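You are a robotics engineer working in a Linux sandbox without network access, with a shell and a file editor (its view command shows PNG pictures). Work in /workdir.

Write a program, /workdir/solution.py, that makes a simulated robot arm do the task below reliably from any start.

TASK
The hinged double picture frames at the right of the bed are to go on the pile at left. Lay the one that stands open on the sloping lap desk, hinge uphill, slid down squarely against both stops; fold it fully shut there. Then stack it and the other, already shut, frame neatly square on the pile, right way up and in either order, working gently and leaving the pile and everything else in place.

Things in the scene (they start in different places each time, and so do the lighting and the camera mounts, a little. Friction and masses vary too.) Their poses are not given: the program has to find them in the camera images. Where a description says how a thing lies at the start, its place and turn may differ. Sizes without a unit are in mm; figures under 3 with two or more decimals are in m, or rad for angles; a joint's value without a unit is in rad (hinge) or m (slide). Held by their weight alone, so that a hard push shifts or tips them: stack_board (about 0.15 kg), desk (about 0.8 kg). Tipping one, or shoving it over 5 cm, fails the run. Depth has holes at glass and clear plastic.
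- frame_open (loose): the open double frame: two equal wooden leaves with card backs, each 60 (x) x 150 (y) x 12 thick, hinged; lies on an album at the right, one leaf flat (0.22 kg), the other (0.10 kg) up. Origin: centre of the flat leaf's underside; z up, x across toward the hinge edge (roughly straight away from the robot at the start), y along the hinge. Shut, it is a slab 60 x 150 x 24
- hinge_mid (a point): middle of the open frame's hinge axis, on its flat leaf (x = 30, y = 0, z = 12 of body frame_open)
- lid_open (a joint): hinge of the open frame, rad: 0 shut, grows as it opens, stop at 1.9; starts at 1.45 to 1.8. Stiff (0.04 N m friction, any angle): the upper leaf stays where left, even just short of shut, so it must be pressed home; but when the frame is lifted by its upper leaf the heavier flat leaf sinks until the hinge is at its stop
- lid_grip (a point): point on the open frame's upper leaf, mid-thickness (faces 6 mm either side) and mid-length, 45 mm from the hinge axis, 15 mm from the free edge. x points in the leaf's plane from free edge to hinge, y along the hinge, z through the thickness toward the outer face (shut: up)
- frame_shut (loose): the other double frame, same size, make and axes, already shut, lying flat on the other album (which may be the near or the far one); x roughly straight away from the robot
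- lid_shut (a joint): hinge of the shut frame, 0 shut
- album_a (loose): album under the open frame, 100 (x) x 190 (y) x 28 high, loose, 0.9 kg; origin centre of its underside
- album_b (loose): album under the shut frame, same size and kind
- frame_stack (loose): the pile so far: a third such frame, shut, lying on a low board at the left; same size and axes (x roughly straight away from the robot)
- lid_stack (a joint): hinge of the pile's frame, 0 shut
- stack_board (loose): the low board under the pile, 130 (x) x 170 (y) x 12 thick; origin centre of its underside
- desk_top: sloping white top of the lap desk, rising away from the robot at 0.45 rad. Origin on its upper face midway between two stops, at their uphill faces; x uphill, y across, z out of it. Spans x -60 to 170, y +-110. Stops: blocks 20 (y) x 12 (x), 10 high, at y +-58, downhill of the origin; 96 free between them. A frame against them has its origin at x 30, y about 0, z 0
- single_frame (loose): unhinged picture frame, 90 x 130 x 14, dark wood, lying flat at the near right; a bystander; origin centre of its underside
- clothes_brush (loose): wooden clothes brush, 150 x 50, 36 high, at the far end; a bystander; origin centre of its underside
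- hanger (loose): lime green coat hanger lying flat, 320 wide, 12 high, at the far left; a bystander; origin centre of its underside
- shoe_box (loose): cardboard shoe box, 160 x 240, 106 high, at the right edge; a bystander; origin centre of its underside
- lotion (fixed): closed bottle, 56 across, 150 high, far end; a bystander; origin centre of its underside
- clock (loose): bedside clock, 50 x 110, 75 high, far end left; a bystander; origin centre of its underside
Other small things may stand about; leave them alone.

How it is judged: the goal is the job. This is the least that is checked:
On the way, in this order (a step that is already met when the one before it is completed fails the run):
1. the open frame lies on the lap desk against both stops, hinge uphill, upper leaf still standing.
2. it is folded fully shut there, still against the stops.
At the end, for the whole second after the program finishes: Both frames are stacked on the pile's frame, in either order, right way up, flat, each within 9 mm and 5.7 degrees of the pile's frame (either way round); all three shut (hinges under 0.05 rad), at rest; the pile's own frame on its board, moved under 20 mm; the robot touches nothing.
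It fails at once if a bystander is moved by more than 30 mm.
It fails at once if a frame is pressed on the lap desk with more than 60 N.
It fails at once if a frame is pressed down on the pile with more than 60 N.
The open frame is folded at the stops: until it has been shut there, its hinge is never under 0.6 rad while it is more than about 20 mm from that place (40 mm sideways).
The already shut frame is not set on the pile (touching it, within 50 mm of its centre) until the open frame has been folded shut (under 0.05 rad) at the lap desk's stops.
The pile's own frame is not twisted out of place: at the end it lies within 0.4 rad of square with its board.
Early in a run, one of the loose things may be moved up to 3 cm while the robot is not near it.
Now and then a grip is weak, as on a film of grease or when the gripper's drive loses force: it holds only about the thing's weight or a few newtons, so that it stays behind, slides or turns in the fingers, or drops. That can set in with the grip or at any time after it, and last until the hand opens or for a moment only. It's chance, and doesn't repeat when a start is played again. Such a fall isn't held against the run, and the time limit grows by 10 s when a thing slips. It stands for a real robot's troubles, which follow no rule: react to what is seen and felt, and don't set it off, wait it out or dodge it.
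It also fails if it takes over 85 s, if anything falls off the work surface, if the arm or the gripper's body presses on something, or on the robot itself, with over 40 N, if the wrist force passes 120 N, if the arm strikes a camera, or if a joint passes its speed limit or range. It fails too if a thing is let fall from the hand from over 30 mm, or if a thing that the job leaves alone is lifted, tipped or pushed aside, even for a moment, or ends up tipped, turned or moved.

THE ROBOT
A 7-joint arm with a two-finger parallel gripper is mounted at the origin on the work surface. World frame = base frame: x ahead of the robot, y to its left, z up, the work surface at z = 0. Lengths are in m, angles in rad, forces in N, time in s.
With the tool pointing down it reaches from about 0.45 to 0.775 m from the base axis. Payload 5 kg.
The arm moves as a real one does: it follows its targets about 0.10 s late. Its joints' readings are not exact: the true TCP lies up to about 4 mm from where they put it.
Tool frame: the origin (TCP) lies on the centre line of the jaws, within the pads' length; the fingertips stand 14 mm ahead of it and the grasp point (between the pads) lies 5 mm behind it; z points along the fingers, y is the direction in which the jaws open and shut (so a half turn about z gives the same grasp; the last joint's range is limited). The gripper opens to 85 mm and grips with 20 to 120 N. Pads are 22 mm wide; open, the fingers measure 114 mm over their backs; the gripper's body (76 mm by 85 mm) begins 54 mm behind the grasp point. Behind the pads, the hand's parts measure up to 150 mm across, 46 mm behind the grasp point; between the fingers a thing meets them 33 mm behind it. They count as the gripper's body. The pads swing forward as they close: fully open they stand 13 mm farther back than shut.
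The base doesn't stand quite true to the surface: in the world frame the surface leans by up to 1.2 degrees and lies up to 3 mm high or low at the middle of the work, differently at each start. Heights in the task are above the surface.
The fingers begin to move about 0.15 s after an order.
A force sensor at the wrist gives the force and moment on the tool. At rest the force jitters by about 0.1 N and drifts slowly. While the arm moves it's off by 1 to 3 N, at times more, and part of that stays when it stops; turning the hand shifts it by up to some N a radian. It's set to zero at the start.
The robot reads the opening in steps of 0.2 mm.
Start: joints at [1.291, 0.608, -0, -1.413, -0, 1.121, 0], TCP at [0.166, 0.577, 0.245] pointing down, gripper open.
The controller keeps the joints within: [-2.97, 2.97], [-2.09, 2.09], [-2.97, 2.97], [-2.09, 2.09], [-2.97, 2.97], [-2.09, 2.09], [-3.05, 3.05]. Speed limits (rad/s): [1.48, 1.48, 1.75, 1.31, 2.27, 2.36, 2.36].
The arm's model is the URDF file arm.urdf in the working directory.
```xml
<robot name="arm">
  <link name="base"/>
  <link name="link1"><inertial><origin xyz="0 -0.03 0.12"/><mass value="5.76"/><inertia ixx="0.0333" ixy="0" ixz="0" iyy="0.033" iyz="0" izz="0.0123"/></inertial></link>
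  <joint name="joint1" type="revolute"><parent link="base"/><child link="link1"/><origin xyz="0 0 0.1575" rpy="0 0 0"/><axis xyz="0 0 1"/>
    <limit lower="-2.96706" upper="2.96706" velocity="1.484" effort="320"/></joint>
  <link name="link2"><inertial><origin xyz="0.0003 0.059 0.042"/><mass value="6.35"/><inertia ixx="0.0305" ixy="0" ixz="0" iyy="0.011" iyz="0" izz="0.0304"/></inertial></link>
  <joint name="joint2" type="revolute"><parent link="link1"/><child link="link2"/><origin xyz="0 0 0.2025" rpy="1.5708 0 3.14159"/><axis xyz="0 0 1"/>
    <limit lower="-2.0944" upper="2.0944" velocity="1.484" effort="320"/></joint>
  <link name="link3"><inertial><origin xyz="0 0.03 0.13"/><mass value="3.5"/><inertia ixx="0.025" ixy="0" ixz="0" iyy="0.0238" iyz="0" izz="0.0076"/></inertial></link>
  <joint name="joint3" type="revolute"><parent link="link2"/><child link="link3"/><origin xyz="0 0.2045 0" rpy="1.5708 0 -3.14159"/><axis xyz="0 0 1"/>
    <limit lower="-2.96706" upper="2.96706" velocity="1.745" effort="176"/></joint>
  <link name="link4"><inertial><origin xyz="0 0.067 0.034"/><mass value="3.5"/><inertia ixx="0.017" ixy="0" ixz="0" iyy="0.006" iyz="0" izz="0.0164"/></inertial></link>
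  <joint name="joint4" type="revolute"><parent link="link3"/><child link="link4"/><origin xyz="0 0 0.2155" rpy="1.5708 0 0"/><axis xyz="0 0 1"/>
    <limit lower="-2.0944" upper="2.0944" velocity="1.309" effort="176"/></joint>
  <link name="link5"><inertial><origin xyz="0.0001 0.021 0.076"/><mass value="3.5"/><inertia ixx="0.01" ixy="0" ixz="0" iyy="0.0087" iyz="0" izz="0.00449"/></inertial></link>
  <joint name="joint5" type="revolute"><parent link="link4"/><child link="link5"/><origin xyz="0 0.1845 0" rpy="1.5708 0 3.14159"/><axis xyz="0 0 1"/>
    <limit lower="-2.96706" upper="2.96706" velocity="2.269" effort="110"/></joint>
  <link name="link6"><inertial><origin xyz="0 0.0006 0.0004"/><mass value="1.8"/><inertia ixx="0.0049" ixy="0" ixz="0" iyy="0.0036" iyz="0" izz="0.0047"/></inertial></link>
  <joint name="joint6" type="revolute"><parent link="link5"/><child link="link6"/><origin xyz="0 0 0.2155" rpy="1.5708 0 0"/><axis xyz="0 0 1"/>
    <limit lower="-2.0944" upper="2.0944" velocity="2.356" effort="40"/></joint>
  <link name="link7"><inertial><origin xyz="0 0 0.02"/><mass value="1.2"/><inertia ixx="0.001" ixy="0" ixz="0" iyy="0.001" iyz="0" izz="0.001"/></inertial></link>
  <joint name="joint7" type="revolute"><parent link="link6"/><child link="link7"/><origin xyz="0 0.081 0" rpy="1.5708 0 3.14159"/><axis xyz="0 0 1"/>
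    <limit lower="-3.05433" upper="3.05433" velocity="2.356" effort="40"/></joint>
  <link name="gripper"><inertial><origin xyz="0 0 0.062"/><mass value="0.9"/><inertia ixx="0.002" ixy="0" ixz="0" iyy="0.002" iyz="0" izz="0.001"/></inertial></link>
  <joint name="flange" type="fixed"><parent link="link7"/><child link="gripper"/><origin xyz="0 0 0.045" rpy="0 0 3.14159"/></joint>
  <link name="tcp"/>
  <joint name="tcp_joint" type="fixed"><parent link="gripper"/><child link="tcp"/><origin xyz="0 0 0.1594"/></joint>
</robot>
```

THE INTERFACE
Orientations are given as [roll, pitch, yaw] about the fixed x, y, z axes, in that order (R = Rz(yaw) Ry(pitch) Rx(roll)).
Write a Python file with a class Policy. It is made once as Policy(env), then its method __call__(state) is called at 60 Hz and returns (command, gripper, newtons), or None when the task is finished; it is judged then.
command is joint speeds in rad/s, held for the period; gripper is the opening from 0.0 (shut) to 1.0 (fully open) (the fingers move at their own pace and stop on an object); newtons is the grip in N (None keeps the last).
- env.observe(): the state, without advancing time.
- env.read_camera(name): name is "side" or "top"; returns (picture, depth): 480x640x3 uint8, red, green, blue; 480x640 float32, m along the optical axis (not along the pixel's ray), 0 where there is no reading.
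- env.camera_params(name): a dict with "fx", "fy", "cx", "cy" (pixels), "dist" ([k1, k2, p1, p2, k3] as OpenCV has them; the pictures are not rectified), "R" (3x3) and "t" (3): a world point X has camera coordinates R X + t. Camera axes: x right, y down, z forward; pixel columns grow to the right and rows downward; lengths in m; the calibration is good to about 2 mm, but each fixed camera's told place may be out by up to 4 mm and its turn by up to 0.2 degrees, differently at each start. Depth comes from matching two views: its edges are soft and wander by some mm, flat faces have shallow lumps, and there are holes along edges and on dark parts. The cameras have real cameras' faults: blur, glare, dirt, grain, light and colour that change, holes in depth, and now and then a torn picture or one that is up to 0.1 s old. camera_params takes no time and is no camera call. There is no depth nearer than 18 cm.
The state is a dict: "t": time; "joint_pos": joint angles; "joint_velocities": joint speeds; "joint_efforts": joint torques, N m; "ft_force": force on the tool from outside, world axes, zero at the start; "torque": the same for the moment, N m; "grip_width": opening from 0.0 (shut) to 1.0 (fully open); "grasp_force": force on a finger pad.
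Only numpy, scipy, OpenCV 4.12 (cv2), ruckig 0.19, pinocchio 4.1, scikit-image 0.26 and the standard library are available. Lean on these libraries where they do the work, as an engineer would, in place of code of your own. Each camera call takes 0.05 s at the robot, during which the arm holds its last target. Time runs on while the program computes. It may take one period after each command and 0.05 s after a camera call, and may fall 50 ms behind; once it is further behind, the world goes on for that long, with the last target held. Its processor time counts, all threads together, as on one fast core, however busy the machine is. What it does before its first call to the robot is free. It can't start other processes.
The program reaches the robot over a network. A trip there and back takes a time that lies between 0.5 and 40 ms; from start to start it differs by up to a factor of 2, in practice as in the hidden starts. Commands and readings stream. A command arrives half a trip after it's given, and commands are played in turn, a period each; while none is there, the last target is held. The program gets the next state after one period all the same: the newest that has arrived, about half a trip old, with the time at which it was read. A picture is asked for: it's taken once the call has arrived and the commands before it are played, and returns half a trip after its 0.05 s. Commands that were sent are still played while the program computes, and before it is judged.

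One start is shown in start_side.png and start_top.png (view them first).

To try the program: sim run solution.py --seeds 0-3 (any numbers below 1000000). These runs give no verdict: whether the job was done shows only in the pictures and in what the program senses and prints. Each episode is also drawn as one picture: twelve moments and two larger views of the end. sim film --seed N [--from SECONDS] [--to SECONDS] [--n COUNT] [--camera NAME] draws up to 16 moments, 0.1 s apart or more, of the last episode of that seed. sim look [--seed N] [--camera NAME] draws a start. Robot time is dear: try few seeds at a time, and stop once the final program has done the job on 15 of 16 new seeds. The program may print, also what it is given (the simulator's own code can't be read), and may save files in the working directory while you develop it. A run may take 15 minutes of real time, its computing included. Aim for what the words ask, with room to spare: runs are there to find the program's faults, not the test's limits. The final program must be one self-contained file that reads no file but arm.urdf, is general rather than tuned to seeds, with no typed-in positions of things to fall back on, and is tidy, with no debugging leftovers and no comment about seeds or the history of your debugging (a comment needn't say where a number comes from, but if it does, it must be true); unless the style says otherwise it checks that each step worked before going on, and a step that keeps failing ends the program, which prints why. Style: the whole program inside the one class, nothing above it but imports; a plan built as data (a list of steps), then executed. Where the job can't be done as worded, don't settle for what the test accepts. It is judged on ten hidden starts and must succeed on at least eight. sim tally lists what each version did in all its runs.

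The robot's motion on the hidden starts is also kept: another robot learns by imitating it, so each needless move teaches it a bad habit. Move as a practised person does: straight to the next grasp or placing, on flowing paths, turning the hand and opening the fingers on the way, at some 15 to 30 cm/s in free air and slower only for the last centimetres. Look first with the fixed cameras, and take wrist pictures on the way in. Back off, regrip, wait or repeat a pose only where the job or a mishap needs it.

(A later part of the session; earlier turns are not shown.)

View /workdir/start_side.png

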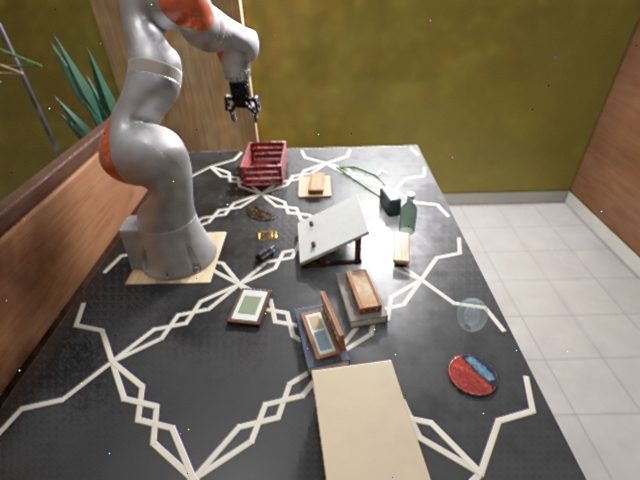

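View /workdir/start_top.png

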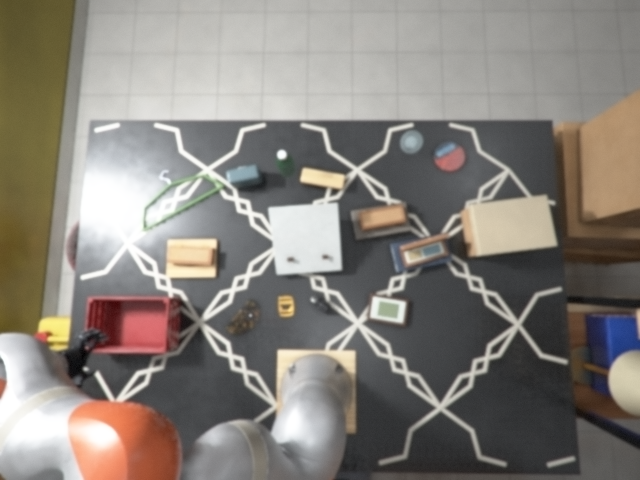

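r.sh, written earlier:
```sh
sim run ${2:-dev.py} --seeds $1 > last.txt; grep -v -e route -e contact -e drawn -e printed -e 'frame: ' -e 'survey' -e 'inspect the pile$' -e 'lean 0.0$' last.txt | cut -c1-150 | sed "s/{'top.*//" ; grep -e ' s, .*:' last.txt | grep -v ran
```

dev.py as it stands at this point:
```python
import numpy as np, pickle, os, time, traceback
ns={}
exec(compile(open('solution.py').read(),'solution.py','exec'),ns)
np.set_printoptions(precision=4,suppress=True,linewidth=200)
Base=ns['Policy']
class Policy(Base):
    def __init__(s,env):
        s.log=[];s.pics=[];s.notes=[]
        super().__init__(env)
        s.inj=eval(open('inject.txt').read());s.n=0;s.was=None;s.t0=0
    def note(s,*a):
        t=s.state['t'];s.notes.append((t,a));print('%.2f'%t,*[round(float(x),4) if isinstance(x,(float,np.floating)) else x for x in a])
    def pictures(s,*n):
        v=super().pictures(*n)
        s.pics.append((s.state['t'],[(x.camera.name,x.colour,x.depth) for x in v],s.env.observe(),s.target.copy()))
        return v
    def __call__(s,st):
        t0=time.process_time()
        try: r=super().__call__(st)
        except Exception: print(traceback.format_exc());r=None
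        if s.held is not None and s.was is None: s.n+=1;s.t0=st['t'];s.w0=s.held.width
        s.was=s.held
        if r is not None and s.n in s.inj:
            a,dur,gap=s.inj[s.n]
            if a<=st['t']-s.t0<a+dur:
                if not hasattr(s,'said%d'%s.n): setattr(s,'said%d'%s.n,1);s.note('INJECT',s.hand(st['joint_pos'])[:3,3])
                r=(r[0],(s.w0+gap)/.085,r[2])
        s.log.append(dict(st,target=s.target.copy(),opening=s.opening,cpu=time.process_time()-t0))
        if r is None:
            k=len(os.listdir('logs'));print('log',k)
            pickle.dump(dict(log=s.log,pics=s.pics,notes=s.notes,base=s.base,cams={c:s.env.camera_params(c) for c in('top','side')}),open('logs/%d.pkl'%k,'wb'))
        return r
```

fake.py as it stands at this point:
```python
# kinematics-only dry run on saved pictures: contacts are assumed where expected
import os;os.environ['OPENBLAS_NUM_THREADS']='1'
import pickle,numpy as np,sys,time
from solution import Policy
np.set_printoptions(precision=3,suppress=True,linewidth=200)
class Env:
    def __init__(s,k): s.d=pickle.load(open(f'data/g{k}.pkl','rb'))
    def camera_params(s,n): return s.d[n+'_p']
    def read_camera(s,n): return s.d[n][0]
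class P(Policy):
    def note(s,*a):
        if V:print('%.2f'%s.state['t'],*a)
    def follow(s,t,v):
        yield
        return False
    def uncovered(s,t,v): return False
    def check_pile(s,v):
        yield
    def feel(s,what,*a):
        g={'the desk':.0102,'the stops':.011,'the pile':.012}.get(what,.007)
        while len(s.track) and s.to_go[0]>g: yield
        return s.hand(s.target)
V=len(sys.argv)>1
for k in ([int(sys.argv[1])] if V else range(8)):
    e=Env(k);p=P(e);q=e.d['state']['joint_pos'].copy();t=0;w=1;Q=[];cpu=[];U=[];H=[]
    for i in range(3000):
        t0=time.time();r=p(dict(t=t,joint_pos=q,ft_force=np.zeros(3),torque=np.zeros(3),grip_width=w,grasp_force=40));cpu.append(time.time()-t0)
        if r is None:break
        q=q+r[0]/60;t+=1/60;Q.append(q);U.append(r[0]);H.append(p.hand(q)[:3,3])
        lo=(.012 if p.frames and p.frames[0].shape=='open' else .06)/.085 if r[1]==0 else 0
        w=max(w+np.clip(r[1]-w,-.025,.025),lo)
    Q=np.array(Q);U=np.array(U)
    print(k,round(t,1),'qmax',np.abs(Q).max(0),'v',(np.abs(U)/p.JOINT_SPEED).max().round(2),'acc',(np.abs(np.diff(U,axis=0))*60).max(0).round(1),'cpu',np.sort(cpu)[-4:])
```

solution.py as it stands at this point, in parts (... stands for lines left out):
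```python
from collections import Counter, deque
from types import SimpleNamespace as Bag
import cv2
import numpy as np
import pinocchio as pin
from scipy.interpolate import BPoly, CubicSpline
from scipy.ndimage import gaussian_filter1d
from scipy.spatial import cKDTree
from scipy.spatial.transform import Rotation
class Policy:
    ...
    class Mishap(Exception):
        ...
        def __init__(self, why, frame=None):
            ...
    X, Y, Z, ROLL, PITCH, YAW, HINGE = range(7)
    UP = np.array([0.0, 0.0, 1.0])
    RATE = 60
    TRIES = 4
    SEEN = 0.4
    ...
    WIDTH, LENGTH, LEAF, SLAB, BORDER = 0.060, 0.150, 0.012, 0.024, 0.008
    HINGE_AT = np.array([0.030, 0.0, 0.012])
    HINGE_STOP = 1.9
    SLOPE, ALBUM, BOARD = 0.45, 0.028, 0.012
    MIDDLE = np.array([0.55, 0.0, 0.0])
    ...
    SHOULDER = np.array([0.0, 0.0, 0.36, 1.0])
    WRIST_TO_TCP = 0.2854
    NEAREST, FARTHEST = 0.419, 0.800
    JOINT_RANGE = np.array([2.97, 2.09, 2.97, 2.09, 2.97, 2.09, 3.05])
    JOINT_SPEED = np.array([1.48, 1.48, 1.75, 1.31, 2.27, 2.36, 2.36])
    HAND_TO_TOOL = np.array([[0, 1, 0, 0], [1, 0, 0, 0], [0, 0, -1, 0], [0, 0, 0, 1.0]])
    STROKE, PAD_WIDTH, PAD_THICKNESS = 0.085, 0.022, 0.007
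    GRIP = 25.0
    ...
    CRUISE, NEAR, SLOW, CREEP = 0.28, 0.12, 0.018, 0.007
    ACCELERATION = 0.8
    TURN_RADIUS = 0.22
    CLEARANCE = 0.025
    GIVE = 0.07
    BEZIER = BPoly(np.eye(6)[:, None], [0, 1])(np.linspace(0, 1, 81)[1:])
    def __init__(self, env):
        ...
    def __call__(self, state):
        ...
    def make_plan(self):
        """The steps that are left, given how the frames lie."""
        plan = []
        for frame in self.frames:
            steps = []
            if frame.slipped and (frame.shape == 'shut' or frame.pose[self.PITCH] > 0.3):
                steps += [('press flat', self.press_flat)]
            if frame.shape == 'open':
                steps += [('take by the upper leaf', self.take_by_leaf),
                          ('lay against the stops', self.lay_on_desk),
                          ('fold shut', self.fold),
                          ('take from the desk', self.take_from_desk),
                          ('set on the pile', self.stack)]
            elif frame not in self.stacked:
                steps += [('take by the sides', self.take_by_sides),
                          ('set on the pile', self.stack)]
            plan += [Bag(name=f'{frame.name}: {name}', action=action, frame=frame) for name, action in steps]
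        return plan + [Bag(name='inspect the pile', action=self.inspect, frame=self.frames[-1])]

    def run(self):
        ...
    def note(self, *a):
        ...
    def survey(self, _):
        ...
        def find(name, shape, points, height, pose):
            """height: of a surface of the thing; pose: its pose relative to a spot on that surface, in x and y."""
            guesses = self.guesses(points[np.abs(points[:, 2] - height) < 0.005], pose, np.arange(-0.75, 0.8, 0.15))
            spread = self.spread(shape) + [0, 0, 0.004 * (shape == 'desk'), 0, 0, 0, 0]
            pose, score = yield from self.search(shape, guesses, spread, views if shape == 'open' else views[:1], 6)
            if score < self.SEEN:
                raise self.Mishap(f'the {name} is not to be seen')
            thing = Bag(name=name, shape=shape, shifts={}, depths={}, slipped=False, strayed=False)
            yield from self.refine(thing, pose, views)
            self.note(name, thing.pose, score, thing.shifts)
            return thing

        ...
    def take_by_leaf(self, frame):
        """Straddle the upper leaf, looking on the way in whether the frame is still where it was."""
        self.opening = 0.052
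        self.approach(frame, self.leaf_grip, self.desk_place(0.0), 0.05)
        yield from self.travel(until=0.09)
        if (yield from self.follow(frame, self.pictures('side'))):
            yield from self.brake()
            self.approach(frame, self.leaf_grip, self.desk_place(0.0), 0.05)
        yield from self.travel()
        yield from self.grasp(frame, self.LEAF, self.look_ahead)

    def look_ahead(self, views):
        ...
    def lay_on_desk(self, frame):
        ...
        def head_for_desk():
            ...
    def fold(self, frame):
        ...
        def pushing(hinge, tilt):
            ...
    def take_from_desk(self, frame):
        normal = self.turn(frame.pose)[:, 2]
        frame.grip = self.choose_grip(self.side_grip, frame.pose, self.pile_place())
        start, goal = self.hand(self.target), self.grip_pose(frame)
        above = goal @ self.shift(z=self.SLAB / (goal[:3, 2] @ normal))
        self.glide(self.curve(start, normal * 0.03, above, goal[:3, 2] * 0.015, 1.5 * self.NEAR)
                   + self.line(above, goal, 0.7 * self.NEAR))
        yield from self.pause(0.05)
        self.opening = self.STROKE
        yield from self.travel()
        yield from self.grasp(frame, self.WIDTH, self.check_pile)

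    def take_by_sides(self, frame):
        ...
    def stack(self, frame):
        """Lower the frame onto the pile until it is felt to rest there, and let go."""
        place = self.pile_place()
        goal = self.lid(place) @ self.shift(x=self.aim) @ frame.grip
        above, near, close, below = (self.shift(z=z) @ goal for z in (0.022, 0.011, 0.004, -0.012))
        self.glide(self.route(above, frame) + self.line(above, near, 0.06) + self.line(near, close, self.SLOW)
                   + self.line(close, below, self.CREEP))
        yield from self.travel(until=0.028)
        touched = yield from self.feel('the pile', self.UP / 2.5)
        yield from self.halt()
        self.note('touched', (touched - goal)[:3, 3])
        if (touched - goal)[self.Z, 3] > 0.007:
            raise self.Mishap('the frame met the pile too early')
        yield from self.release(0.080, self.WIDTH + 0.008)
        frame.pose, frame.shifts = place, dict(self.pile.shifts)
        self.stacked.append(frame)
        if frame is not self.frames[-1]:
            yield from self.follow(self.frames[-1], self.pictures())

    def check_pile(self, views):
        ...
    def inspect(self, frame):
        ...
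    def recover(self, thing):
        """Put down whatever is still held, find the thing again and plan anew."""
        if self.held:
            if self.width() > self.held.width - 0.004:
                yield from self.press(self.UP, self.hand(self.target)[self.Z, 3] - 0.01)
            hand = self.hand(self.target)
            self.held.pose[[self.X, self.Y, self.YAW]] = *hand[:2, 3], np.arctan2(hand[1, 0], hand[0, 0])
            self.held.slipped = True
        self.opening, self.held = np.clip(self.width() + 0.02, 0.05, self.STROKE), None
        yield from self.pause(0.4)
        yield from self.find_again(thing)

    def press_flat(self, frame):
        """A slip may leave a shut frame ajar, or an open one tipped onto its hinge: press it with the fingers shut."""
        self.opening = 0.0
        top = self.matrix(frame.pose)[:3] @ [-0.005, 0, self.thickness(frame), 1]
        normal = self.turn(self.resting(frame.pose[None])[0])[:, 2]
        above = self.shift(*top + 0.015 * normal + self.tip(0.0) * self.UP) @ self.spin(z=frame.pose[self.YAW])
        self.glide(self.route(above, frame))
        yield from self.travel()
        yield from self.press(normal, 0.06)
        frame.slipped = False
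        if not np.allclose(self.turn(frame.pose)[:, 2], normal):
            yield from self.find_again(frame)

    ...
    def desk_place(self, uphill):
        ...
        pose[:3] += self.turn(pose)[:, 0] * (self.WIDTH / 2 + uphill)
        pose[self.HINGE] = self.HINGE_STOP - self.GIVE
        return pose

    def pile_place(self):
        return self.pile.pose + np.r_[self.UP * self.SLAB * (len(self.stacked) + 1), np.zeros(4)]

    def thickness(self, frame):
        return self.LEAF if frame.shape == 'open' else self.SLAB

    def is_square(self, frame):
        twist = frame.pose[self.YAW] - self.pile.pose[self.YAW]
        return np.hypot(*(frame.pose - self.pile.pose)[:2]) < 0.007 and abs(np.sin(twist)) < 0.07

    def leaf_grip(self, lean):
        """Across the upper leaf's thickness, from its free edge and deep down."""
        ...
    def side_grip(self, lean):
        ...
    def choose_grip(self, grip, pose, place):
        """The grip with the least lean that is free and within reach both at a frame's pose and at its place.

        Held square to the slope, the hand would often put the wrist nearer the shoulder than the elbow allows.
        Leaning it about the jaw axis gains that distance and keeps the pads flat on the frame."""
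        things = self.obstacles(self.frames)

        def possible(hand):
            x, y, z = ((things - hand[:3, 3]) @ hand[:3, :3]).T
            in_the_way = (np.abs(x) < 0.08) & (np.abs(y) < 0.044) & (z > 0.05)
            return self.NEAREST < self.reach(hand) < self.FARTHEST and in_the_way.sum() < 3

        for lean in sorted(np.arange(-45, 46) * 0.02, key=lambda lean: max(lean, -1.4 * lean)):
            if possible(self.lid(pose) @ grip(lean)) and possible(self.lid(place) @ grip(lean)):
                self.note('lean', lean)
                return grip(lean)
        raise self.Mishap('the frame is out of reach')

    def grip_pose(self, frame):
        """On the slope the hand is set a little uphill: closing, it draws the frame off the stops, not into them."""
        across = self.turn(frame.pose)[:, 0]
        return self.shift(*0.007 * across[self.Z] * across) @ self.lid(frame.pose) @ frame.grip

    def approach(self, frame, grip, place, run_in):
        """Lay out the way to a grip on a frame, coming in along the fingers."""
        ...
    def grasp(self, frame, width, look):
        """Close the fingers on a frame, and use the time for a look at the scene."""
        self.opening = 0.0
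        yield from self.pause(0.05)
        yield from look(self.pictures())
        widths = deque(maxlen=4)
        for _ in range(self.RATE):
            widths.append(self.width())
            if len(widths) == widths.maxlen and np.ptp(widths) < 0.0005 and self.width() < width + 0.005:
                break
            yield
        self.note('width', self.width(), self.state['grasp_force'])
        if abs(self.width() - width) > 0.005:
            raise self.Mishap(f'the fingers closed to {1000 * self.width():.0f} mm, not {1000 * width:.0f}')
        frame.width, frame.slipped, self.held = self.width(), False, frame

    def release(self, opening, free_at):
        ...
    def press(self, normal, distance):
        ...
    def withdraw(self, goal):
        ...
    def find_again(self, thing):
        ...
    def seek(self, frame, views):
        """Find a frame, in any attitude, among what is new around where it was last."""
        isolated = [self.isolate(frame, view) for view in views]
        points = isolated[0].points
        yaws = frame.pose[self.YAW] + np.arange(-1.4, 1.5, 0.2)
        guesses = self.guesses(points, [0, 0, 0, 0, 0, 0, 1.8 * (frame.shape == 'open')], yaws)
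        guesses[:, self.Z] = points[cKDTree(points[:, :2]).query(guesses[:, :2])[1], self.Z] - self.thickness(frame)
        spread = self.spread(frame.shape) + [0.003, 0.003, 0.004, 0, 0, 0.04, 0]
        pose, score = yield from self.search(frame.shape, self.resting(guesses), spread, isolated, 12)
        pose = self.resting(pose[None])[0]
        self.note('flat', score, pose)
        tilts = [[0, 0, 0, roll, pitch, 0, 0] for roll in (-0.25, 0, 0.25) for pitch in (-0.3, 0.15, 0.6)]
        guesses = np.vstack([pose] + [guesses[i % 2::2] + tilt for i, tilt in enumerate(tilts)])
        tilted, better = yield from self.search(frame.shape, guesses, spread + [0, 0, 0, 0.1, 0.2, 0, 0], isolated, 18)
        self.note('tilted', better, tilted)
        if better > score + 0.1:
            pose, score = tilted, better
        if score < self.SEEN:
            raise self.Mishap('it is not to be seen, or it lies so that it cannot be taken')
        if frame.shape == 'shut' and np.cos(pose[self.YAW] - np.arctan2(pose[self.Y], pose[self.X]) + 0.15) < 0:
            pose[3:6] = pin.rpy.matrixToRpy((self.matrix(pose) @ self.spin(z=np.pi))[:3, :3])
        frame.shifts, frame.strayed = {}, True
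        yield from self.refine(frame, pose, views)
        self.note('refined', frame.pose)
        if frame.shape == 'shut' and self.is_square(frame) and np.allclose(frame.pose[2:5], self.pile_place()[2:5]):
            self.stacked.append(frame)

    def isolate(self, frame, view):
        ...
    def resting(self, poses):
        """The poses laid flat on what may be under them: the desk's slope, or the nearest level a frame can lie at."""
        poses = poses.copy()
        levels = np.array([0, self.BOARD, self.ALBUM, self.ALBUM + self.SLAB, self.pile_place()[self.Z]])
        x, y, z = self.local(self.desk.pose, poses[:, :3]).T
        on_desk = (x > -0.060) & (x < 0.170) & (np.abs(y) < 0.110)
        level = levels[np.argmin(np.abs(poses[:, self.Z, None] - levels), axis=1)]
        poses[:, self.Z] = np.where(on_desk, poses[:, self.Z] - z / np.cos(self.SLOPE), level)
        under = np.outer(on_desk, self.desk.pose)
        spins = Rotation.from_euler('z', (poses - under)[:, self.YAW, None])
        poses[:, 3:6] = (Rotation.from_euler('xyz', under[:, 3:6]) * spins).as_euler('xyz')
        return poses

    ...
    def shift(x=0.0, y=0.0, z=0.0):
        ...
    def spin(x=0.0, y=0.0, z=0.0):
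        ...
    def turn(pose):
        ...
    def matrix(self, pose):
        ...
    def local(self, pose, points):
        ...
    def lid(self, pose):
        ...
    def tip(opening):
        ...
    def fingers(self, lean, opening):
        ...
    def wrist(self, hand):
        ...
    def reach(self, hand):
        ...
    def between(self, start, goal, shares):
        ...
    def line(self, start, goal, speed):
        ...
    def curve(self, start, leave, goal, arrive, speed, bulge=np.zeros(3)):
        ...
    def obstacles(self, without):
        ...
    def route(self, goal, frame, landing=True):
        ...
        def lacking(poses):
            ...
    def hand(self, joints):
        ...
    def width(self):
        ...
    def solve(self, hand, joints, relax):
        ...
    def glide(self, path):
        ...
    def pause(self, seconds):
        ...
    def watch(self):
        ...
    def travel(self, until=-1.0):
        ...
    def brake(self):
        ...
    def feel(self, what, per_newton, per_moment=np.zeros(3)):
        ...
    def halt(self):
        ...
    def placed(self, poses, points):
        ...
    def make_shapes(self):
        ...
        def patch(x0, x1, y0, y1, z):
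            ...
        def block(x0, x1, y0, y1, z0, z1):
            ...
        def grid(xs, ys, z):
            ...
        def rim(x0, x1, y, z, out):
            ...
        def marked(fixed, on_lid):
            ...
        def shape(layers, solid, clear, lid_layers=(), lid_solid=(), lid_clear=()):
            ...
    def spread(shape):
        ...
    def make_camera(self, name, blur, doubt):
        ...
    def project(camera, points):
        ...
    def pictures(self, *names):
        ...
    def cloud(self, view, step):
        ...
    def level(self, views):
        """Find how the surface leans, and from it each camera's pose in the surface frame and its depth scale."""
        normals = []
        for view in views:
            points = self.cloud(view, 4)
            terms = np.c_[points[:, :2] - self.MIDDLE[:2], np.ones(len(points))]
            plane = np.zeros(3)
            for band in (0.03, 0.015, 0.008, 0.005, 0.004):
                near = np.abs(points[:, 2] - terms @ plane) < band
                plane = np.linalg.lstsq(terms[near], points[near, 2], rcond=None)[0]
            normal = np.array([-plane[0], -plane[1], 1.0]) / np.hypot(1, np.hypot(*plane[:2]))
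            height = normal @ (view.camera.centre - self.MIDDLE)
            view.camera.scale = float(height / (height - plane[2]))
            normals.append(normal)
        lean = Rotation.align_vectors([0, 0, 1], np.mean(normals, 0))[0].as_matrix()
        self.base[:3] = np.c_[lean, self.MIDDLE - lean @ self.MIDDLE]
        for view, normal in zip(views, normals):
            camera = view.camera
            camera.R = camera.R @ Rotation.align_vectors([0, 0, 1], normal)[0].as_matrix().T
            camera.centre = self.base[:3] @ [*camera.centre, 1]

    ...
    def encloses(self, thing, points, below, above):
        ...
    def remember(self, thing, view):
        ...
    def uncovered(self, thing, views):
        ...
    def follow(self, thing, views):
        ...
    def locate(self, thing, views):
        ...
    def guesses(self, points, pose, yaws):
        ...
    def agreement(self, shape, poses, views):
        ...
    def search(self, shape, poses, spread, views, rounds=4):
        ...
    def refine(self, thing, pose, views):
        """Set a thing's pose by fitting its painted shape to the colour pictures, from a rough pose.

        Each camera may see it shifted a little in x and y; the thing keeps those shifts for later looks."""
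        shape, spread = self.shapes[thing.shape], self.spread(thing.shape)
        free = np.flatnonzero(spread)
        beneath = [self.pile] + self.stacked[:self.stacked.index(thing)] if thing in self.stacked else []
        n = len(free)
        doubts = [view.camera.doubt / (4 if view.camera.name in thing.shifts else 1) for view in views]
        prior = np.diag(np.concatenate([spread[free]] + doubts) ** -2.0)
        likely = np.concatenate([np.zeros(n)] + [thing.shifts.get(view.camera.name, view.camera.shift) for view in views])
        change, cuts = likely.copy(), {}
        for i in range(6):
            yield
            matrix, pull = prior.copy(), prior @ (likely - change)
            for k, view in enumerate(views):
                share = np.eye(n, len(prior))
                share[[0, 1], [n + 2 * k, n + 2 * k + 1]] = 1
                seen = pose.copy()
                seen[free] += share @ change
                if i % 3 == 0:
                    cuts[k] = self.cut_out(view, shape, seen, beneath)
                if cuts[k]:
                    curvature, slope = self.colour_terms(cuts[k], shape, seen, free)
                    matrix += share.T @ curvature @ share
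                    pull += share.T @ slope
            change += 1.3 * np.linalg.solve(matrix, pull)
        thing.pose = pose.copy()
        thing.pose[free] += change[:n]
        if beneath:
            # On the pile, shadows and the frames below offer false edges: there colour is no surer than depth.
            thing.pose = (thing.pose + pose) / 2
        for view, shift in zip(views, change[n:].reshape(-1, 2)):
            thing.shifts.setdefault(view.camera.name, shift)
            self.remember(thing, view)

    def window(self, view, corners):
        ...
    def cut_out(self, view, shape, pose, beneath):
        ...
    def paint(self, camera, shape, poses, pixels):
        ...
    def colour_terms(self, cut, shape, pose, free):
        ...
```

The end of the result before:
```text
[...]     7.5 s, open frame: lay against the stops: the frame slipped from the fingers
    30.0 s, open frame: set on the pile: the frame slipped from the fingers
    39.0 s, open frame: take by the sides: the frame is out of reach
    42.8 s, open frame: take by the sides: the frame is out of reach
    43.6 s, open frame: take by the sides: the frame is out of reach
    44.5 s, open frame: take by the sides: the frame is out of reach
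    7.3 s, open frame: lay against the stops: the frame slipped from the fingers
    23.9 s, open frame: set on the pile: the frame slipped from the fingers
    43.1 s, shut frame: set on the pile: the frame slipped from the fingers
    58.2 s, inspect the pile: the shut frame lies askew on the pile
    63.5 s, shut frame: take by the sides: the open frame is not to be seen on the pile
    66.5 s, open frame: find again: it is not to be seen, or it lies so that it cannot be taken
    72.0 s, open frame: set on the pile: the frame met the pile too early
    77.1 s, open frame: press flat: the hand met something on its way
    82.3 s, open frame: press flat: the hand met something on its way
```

```bash
cd /workdir; python3 - <<'E'
s=open('solution.py').read()
def rep(a,b):
    global s
    assert a in s,a
    s=s.replace(a,b)
def cut(a,b,new):
    global s
    i=s.index(a);j=s.index(b,i);s=s[:i]+new+s[j:]
rep("""            if frame.slipped and (frame.shape == 'shut' or frame.pose[self.PITCH] > 0.3):
                steps += [('press flat', self.press_flat)]
""","""            if frame.ajar:
                steps += [('press the leaf home', self.press_home)]
""")
rep("slipped=False, strayed=False","ajar=False, strayed=False")
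rep("self.held.slipped = True","self.held.ajar = self.held.shape == 'shut'")
rep("frame.width, frame.slipped, self.held = self.width(), False, frame","frame.width, self.held = self.width(), frame")
cut("    def press_flat","        if not np.allclose(self.turn(frame.pose)",'''    def press_home(self, frame):
        """A slip may leave a shut frame's stiff leaf ajar: press on its middle with the fingers closed."""
        self.opening = 0.0
        top = self.matrix(frame.pose)[:3] @ [0, 0, self.SLAB, 1]
        normal = self.turn(self.resting(frame.pose[None])[0])[:, 2]
        touching = self.shift(*top + self.tip(0.0) * self.UP) @ self.spin(z=frame.pose[self.YAW])
        above, near = (self.shift(*normal * z) @ touching for z in (0.025, 0.010))
        self.glide(self.route(above, frame) + self.line(above, near, self.NEAR / 3))
        yield from self.travel()
        yield from self.press(normal, 0.04)
        frame.ajar = False
''')
cut("    def thickness","    def is_square","")
rep("        guesses[:, self.Z] = points[cKDTree(points[:, :2]).query(guesses[:, :2])[1], self.Z] - self.thickness(frame)\n",
"""        tops = points[cKDTree(points[:, :2]).query(guesses[:, :2])[1], self.Z]
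        guesses[:, self.Z] = tops - (self.LEAF if frame.shape == 'open' else self.SLAB)
""")
rep("""        yield from self.travel()
        yield from self.grasp(frame, self.WIDTH, self.check_pile)

    def stack""","""        yield from self.travel()
        yield from self.grasp(frame, self.WIDTH, None if self.over_pile(frame.pose, 0.15) else self.check_pile)

    def stack""")
rep("""        yield from look(self.pictures())
""","""        if look:
            yield from look(self.pictures())
""")
rep("    def is_square(self","""    def over_pile(self, poses, within):
        return np.linalg.norm((poses - self.pile.pose)[..., :2], axis=-1) < within

    def is_square(self""")
rep("np.hypot(*(frame.pose - self.pile.pose)[:2]) < 0.007","self.over_pile(frame.pose, 0.007)")
cut("        levels = np.array([0, self.BOARD","        x, y, z = self.local(self.desk.pose","")
cut("        level = levels[np.argmin","        poses[:, self.Z] = np.where",'''        raised = np.select([self.over_pile(poses, 0.05), self.over_pile(poses, 0.11)],
                           [self.pile_place()[self.Z], self.BOARD], self.ALBUM)
        level = raised * (poses[:, self.Z] > raised / 2)
''')
rep("the desk's slope, or the nearest level a frame can lie at.","the desk's slope, the pile, its board, an album or the bed.")
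rep("beneath = [self.pile] + self.stacked[:self.stacked.index(thing)] if thing in self.stacked else []",
"""on_pile = self.frames and thing in self.frames and self.over_pile(pose, 0.05)
        beneath = [lower for lower in [self.pile] + self.stacked if lower is not thing] if on_pile else []""")
rep("        frame.shifts, frame.strayed = {}, True\n","        frame.shifts, frame.strayed = dict(self.pile.shifts) if self.over_pile(pose, 0.05) else {}, True\n")
cut("        def possible(hand)","        raise self.Mishap('the frame is out of reach')",'''        def possible(hand):
            x, y, z = ((things - hand[:3, 3]) @ hand[:3, :3]).T
            at_body = (np.abs(x) < np.interp(z, [0.05, 0.07], [0.065, 0.08])) & (np.abs(y) < 0.044) & (z > 0.05)
            at_fingers = (np.abs(x) < 0.058) & (np.abs(y) < 0.014) & (z > 0.002)
            return self.NEAREST < self.reach(hand) < self.FARTHEST and (at_body | at_fingers).sum() < 3

        for offset in (0.0, 0.02, -0.02, 0.04, -0.04):
            for lean in sorted(np.arange(-45, 46) * 0.02, key=lambda lean: max(lean, -1.4 * lean)):
                hand = self.shift(y=offset) @ grip(lean)
                if possible(self.lid(pose) @ hand) and possible(self.lid(place) @ hand):
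                    self.note('lean', lean + offset * 1000)
                    return hand
''')
open('solution.py','w').write(s)
s=open('dev.py').read()
rep("pics=s.pics,","pics=s.pics[:6]+s.pics[6:][-8:],")
open('dev.py','w').write(s)
E
python3 fake.py | cut -c1-70; echo '{1:(1.2,0.05,.0012),3:(1.2,0.04,.001)}' > inject.txt;  bash r.sh 17-19
```

```text
0 25.4 qmax [1.291 0.959 0.306 2.076 0.15  1.121 2.22 ] v 0.58 acc [6.
1 25.3 qmax [1.291 0.962 0.502 2.075 0.664 1.237 1.88 ] v 0.7 acc [6.5
2 24.9 qmax [1.291 0.888 0.201 2.035 0.165 1.125 2.179] v 0.42 acc [3.
3 27.6 qmax [1.291 1.065 0.542 2.075 0.829 1.393 2.292] v 0.7 acc [6.1
4 24.8 qmax [1.291 1.06  0.197 1.985 0.13  1.251 2.231] v 0.63 acc [3.
5 27.3 qmax [1.291 1.105 0.442 2.076 0.714 1.334 2.187] v 0.7 acc [6. 
6 27.7 qmax [1.291 1.021 0.756 2.075 0.653 1.19  2.334] v 0.7 acc [7.1
7 26.9 qmax [1.291 1.21  0.486 2.075 0.784 1.552 2.739] v 0.7 acc [5.9
seed 17: ran (36.44 s, 0.12 s of it while the program computed)
  peaks (forces smoothed over 0.04 s; joint_speed as a share of its limit): {'wrist_N': 31.71, 'joint_speed': 0.7}
    0.33 desk [ 0.506   0.0769  0.0534  0.     -0.45   -0.0203  0.    ] 0.9359 
    0.46 open frame [ 0.3076 -0.3533  0.028   0.      0.     -0.2781  1.6731] 0.7453 
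    0.59 shut frame [ 0.521  -0.3173  0.028   0.      0.      0.1074  0.    ] 0.907 
    0.72 pile [0.5658 0.3173 0.012  0.     0.     0.2112 0.    ] 0.9272 
    5.84 look desk 0.9256 [  0.3755 -16.3265   0.       0.       0.       5.9931   0.    ]
    6.03 width 0.0116 29.4312
    7.24 INJECT [ 0.417  -0.2208  0.1853]
    9.13 touched 0.0102
    12.20 flat 0.7022 [ 0.5325  0.0637  0.066  -0.0093 -0.4499  0.007   1.8768]
    12.37 tilted 0.7263 [ 0.5338  0.0638  0.0653  0.046  -0.4088 -0.0101  1.8161]
    12.47 refined [ 0.5341  0.0609  0.066  -0.0093 -0.4499 -0.0085  1.8299]
    15.93 width 0.0116 25.4096
    18.11 touched 0.0032
    18.94 slid 0.0085
    21.01 pressed 0.0033 0.2592 [ 0.0031 -0.0002  0.0015]
    21.01 lean 0.18
    22.72 width 0.0593 26.5786
    23.93 INJECT [0.5481 0.1871 0.16  ]
    25.22 touched [-0.0001 -0.0001  0.0068]
    29.45 stacked 0.8772 [-0.0024 -0.0003  0.024 ] -0.0113
    29.55 width 0.0593 27.5204
    33.28 touched [-0.0001 -0.      0.0039]
    35.12 stacked 0.801 [-0.0019  0.0044  0.048 ] 0.0031
    log 20
seed 18: ran (37.02 s, 0.1 s of it while the program computed)
  peaks (forces smoothed over 0.04 s; joint_speed as a share of its limit): {'wrist_N': 21.66, 'joint_speed': 0.7}
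    0.32 desk [ 0.492  -0.07    0.0538  0.     -0.45    0.0349  0.    ] 0.8287 
    0.45 open frame [ 0.4858 -0.393   0.028   0.      0.     -0.63    1.678 ] 0.7808 
    0.58 shut frame [ 0.3133 -0.3202  0.028   0.      0.      0.0472  0.    ] 0.9266 
    0.72 pile [ 0.5692  0.2769  0.012   0.      0.     -0.3392  0.    ] 0.9014 
    5.97 look desk 0.8646 [ 4.1739 30.2435  0.      0.      0.     -0.762   0.    ]
    6.16 width 0.0116 28.8855
    7.36 INJECT [ 0.5288 -0.269   0.1906]
    8.77 touched 0.0203
    12.06 flat 0.7179 [ 0.5258 -0.0325  0.0683 -0.0097 -0.4499  0.0564  1.8449]
    12.21 tilted 0.737 [ 0.5282 -0.0382  0.0668 -0.0404 -0.345   0.1126  1.6354]
    12.31 refined [ 0.5228 -0.0391  0.0683 -0.0097 -0.4499  0.0537  1.8421]
    15.67 width 0.0116 26.3299
    17.72 touched 0.0047
    18.48 slid 0.0077
    20.43 pressed 0.0039 0.2592 [0.0035 0.0001 0.0017]
    20.43 lean -0.32
    22.36 width 0.0591 26.9678
    23.57 INJECT [0.5374 0.071  0.1667]
    25.14 touched [-0.0001 -0.0001  0.0067]
    29.39 stacked 0.8051 [-0.002  -0.0011  0.024 ] -0.0048
    29.49 width 0.0593 26.4553
    33.86 touched [-0.0001 -0.0001 -0.0004]
    35.70 stacked 0.8118 [-0.0005  0.      0.048 ] 0.032
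    log 19
seed 19: ran (37.53 s, 0.13 s of it while the program computed)
  peaks (forces smoothed over 0.04 s; joint_speed as a share of its limit): {'wrist_N': 11.67, 'joint_speed': 0.58}
    0.28 desk [ 0.5379  0.0713  0.0542  0.     -0.45   -0.1215  0.    ] 0.9345 
    0.42 open frame [ 0.5793 -0.2617  0.028   0.      0.     -0.1875  1.6115] 0.7243 
    0.55 shut frame [ 0.3936 -0.2519  0.028   0.      0.     -0.0154  0.    ] 0.8173 
    0.68 pile [0.5059 0.3437 0.012  0.     0.     0.0536 0.    ] 0.8493 
    5.58 look desk 0.9345 [17.8617 12.217   0.      0.      0.      1.073   0.    ]
    5.74 width 0.0116 25.2381
    6.94 INJECT [ 0.6114 -0.1247  0.199 ]
    8.18 touched 0.0228
    11.17 look pile 0.5273 [ 0.1127  0.1151  0.      0.      0.     -6.6456  0.    ]
    11.23 flat 0.7395 [ 0.581   0.0831  0.0663  0.0055 -0.45   -0.1331  1.8987]
    11.41 tilted 0.7268 [ 0.5795  0.0834  0.0639  0.0072 -0.4049 -0.1264  1.8591]
    11.51 refined [ 0.5833  0.0818  0.0663  0.0055 -0.45   -0.1144  1.8539]
    15.07 width 0.0116 27.2182
    16.76 look desk 0.7627 [ 4.2597 -0.6755  0.      0.      0.     22.1382  0.    ]
    18.49 touched 0.0038
    19.64 slid 0.0118
    21.66 pressed 0.0035 0.2592 [-0.0001 -0.0001 -0.    ]
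    23.23 width 0.0593 26.6557
    24.45 INJECT [0.5476 0.1999 0.1594]
    25.92 touched [-0.0001 -0.0001  0.0045]
    30.01 stacked 0.8077 [ 0.0002 -0.0065  0.024 ] -0.044
    30.11 width 0.0593 26.6253
    34.33 touched [-0.0001 -0.0001 -0.0005]
    36.17 stacked 0.7927 [ 0.0002 -0.001   0.048 ] -0.0165
    log 21
3 run
    9.2 s, open frame: lay against the stops: the hand met something on its way
    8.8 s, open frame: lay against the stops: the frame met the desk too early
    8.2 s, open frame: lay against the stops: the frame met the desk too early
```

```bash
cd /workdir; python3 - <<'E'
s=open('solution.py').read()
def rep(a,b):
    global s
    assert a in s,a
    s=s.replace(a,b)
rep("view.camera.scale = float(","view.camera.scale *= float(")
rep("        self.base[:3] = np.c_[lean, self.MIDDLE - lean @ self.MIDDLE]\n","        righting = np.c_[lean, self.MIDDLE - lean @ self.MIDDLE]\n        self.base[:3] = righting @ self.base\n")
rep("camera.centre = self.base[:3] @ [*camera.centre, 1]","camera.centre = righting @ [*camera.centre, 1]")
rep("""        yield from self.release(0.080, self.WIDTH + 0.008)
        frame.pose, frame.shifts = place, dict(self.pile.shifts)
        self.stacked.append(frame)
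        if frame is not self.frames[-1]:
            yield from self.follow(self.frames[-1], self.pictures())
""","""        self.opening, self.held = self.STROKE, None
        frame.pose, frame.shifts = place, dict(self.pile.shifts)
        self.stacked.append(frame)
        for other in self.frames:
            if other not in self.stacked:
                yield
                yield from self.follow(other, self.pictures())
        yield from self.release(self.STROKE, self.WIDTH + 0.006)
""")
open('solution.py','w').write(s)
E
cat > fuzz.py <<'E'
import os;os.environ['OPENBLAS_NUM_THREADS']='1'
import sys;k0=int(sys.argv[1]);sys.argv=sys.argv[:1]
exec(open('fake.py').read().split('V=len')[0]);V=False
from types import SimpleNamespace as Bag
class F(P):
    def note(s,*a):
        if a[0]=='lean': s.leans.append(round(a[1],2))
    def pictures(s,*a): return []
    def survey(s,_):
        u=s.rng.uniform;T=lambda n,sh,p:Bag(name=n,shape=sh,pose=np.array(p,float),shifts={},ajar=False,strayed=False)
        s.base[:3,:3]=s.spin(*u(-.015,.015,2))[:3,:3];s.base[:3,3]=s.MIDDLE-s.base[:3,:3]@s.MIDDLE
        s.desk=T('d','desk',[u(.39,.59),u(-.1,.17),.054,0,-.45,u(-.17,.17),0]);dy=s.desk.pose[1]
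        s.pile=T('p','pile',[u(.36,.62),max(dy+.21,u(.22,.47)),.012,0,0,u(-.5,.5),0])
        while np.hypot(*s.pile.pose[:2])<.48: s.pile.pose[0]+=.02
        while 1:
            a=[u(.29,.5),u(-.43,min(-.19,dy-.22))];b=[u(.48,.67),u(-.43,min(-.19,dy-.22))]
            if np.hypot(*a)>.445 and b[0]-a[0]>.13 and np.hypot(*b)<.72:break
        if u()<.5:a,b=b,a
        s.frames=[T('o','open',[*a,.028,0,0,u(-.65,.65),u(1.45,1.8)]),T('s','shut',[*b,.028,0,0,u(-.6,.6),0])]
        s.desc=[t.pose[[0,1,5,6]].round(2) for t in [s.desk,s.pile]+s.frames]
        s.scenery=np.array([[2,2,.1]]*2);s.plan=s.make_plan();yield
    def recover(s,t):
        s.bad=True;s.plan=[];yield
e=Env(0);worst=np.zeros(7);acc=0;tt=0;bad=0
for k in range(k0,k0+60):
    p=F(e);p.rng=np.random.default_rng(k);p.leans=[];p.bad=False;q=e.d['state']['joint_pos'].copy();t=0;w=1;Q=[];U=[]
    for i in range(4000):
        r=p(dict(t=t,joint_pos=q,ft_force=np.zeros(3),torque=np.zeros(3),grip_width=w,grasp_force=40))
        if r is None:break
        q=q+r[0]/60;t+=1/60;Q.append(q);U.append(r[0])
        lo=(.012 if p.frames and p.frames[0].shape=='open' else .06)/.085 if r[1]==0 else 0
        w=max(w+np.clip(r[1]-w,-.025,.025),lo)
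    a=np.abs(np.diff(U,axis=0)).max()*60
    if p.bad or a>12 or max(np.abs(p.leans),default=0)>.84: print(k,'BAD' if p.bad else '',round(a,1),[float(x) for x in p.leans],*p.desc)
    bad+=p.bad;worst=np.maximum(worst,np.abs(Q).max(0));tt=max(tt,t)
print('bad',bad,worst,tt)
E
for k in 0 100 200 300; do python3 fuzz.py $k > fz$k.txt 2>&1 & done; wait; cat fz*.txt
```

```text
16  6.9 [-0.28, 0.9, 0.0] [ 0.41 -0.01  0.04  0.  ] [0.37 0.44 0.35 0.  ] [ 0.32 -0.35  0.11  1.48] [ 0.63 -0.35  0.28  0.  ]
11.0 s, o: take from the desk: the frame is out of reach
22 BAD 2.8 [0.08] [ 0.41  0.08 -0.01  0.  ] [0.62 0.43 0.34 0.  ] [ 0.52 -0.24 -0.52  1.58] [ 0.39 -0.35  0.5   0.  ]
27  7.0 [-0.1, 19.28, 0.0] [ 0.41 -0.01  0.15  0.  ] [ 0.57  0.22 -0.3   0.  ] [ 0.45 -0.38  0.51  1.46] [ 0.63 -0.34 -0.19  0.  ]
11.5 s, o: take from the desk: the frame is out of reach
30 BAD 4.2 [0.24] [0.41 0.06 0.1  0.  ] [ 0.59  0.3  -0.39  0.  ] [ 0.37 -0.29 -0.14  1.62] [ 0.53 -0.28  0.32  0.  ]
11.9 s, o: take from the desk: the frame is out of reach
37 BAD 5.1 [0.12] [ 0.4   0.09 -0.06  0.  ] [ 0.48  0.47 -0.44  0.  ] [ 0.64 -0.26 -0.48  1.7 ] [ 0.33 -0.4  -0.37  0.  ]
39  7.0 [-0.16, 0.88, 0.0] [ 0.42 -0.02  0.03  0.  ] [ 0.57  0.26 -0.27  0.  ] [ 0.63 -0.3  -0.35  1.53] [ 0.49 -0.3  -0.02  0.  ]
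58  7.2 [0.0, 40.88, 0.0] [ 0.44 -0.04  0.12  0.  ] [ 0.4   0.3  -0.36  0.  ] [ 0.4  -0.28 -0.1   1.54] [ 0.58 -0.39  0.07  0.  ]
bad 3 [1.291 1.491 0.783 2.076 0.968 1.926 2.968] 29.36666666666628
106  7.0 [-0.04, 0.9, 0.0] [0.41 0.03 0.16 0.  ] [ 0.4   0.3  -0.31  0.  ] [ 0.58 -0.27 -0.31  1.6 ] [ 0.44 -0.34 -0.49  0.  ]
11.6 s, o: take from the desk: the frame is out of reach
113 BAD 3.6 [0.0] [ 0.42  0.06 -0.01  0.  ] [ 0.62  0.34 -0.33  0.  ] [ 0.35 -0.39  0.39  1.52] [ 0.53 -0.26  0.49  0.  ]
12.7 s, o: take from the desk: the way is beyond the range of a joint
152 BAD 3.7 [-0.54, -20.9] [0.4  0.05 0.01 0.  ] [ 0.57  0.45 -0.13  0.  ] [ 0.36 -0.27  0.49  1.52] [ 0.65 -0.27  0.13  0.  ]
bad 2 [1.348 1.324 0.849 2.076 1.23  1.759 2.967] 29.499999999999606
12.8 s, o: take from the desk: the way is beyond the range of a joint
200 BAD 6.4 [-0.32, -0.74] [ 0.4  -0.05  0.02  0.  ] [ 0.5   0.35 -0.13  0.  ] [ 0.55 -0.39  0.53  1.63] [ 0.3  -0.37 -0.46  0.  ]
211  7.0 [0.0, -40.9, 0.0] [ 0.43  0.07 -0.06  0.  ] [0.62 0.45 0.06 0.  ] [ 0.4  -0.27  0.59  1.8 ] [ 0.56 -0.4   0.57  0.  ]
11.5 s, o: take from the desk: the frame is out of reach
214 BAD 3.5 [0.0] [ 0.4   0.14 -0.01  0.  ] [ 0.57  0.46 -0.48  0.  ] [ 0.32 -0.35  0.44  1.72] [ 0.63 -0.29 -0.03  0.  ]
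227  7.2 [0.0, 0.9, 0.0] [0.42 0.   0.12 0.  ] [0.45 0.23 0.47 0.  ] [ 0.55 -0.24 -0.23  1.58] [ 0.32 -0.39 -0.34  0.  ]
12.2 s, o: take from the desk: the way is beyond the range of a joint
229 BAD 3.9 [-0.48, -0.84] [ 0.39 -0.02  0.04  0.  ] [ 0.46  0.39 -0.15  0.  ] [ 0.37 -0.28  0.57  1.78] [ 0.57 -0.43 -0.58  0.  ]
bad 3 [1.316 1.479 0.886 2.076 1.092 1.972 2.962] 28.74999999999965
306  7.2 [0.0, -0.86, 0.0] [0.42 0.13 0.16 0.  ] [ 0.58  0.47 -0.48  0.  ] [ 0.58 -0.39 -0.19  1.5 ] [ 0.38 -0.4  -0.37  0.  ]
bad 0 [1.331 1.347 1.028 2.076 1.334 1.625 2.994] 29.433333333332943
```

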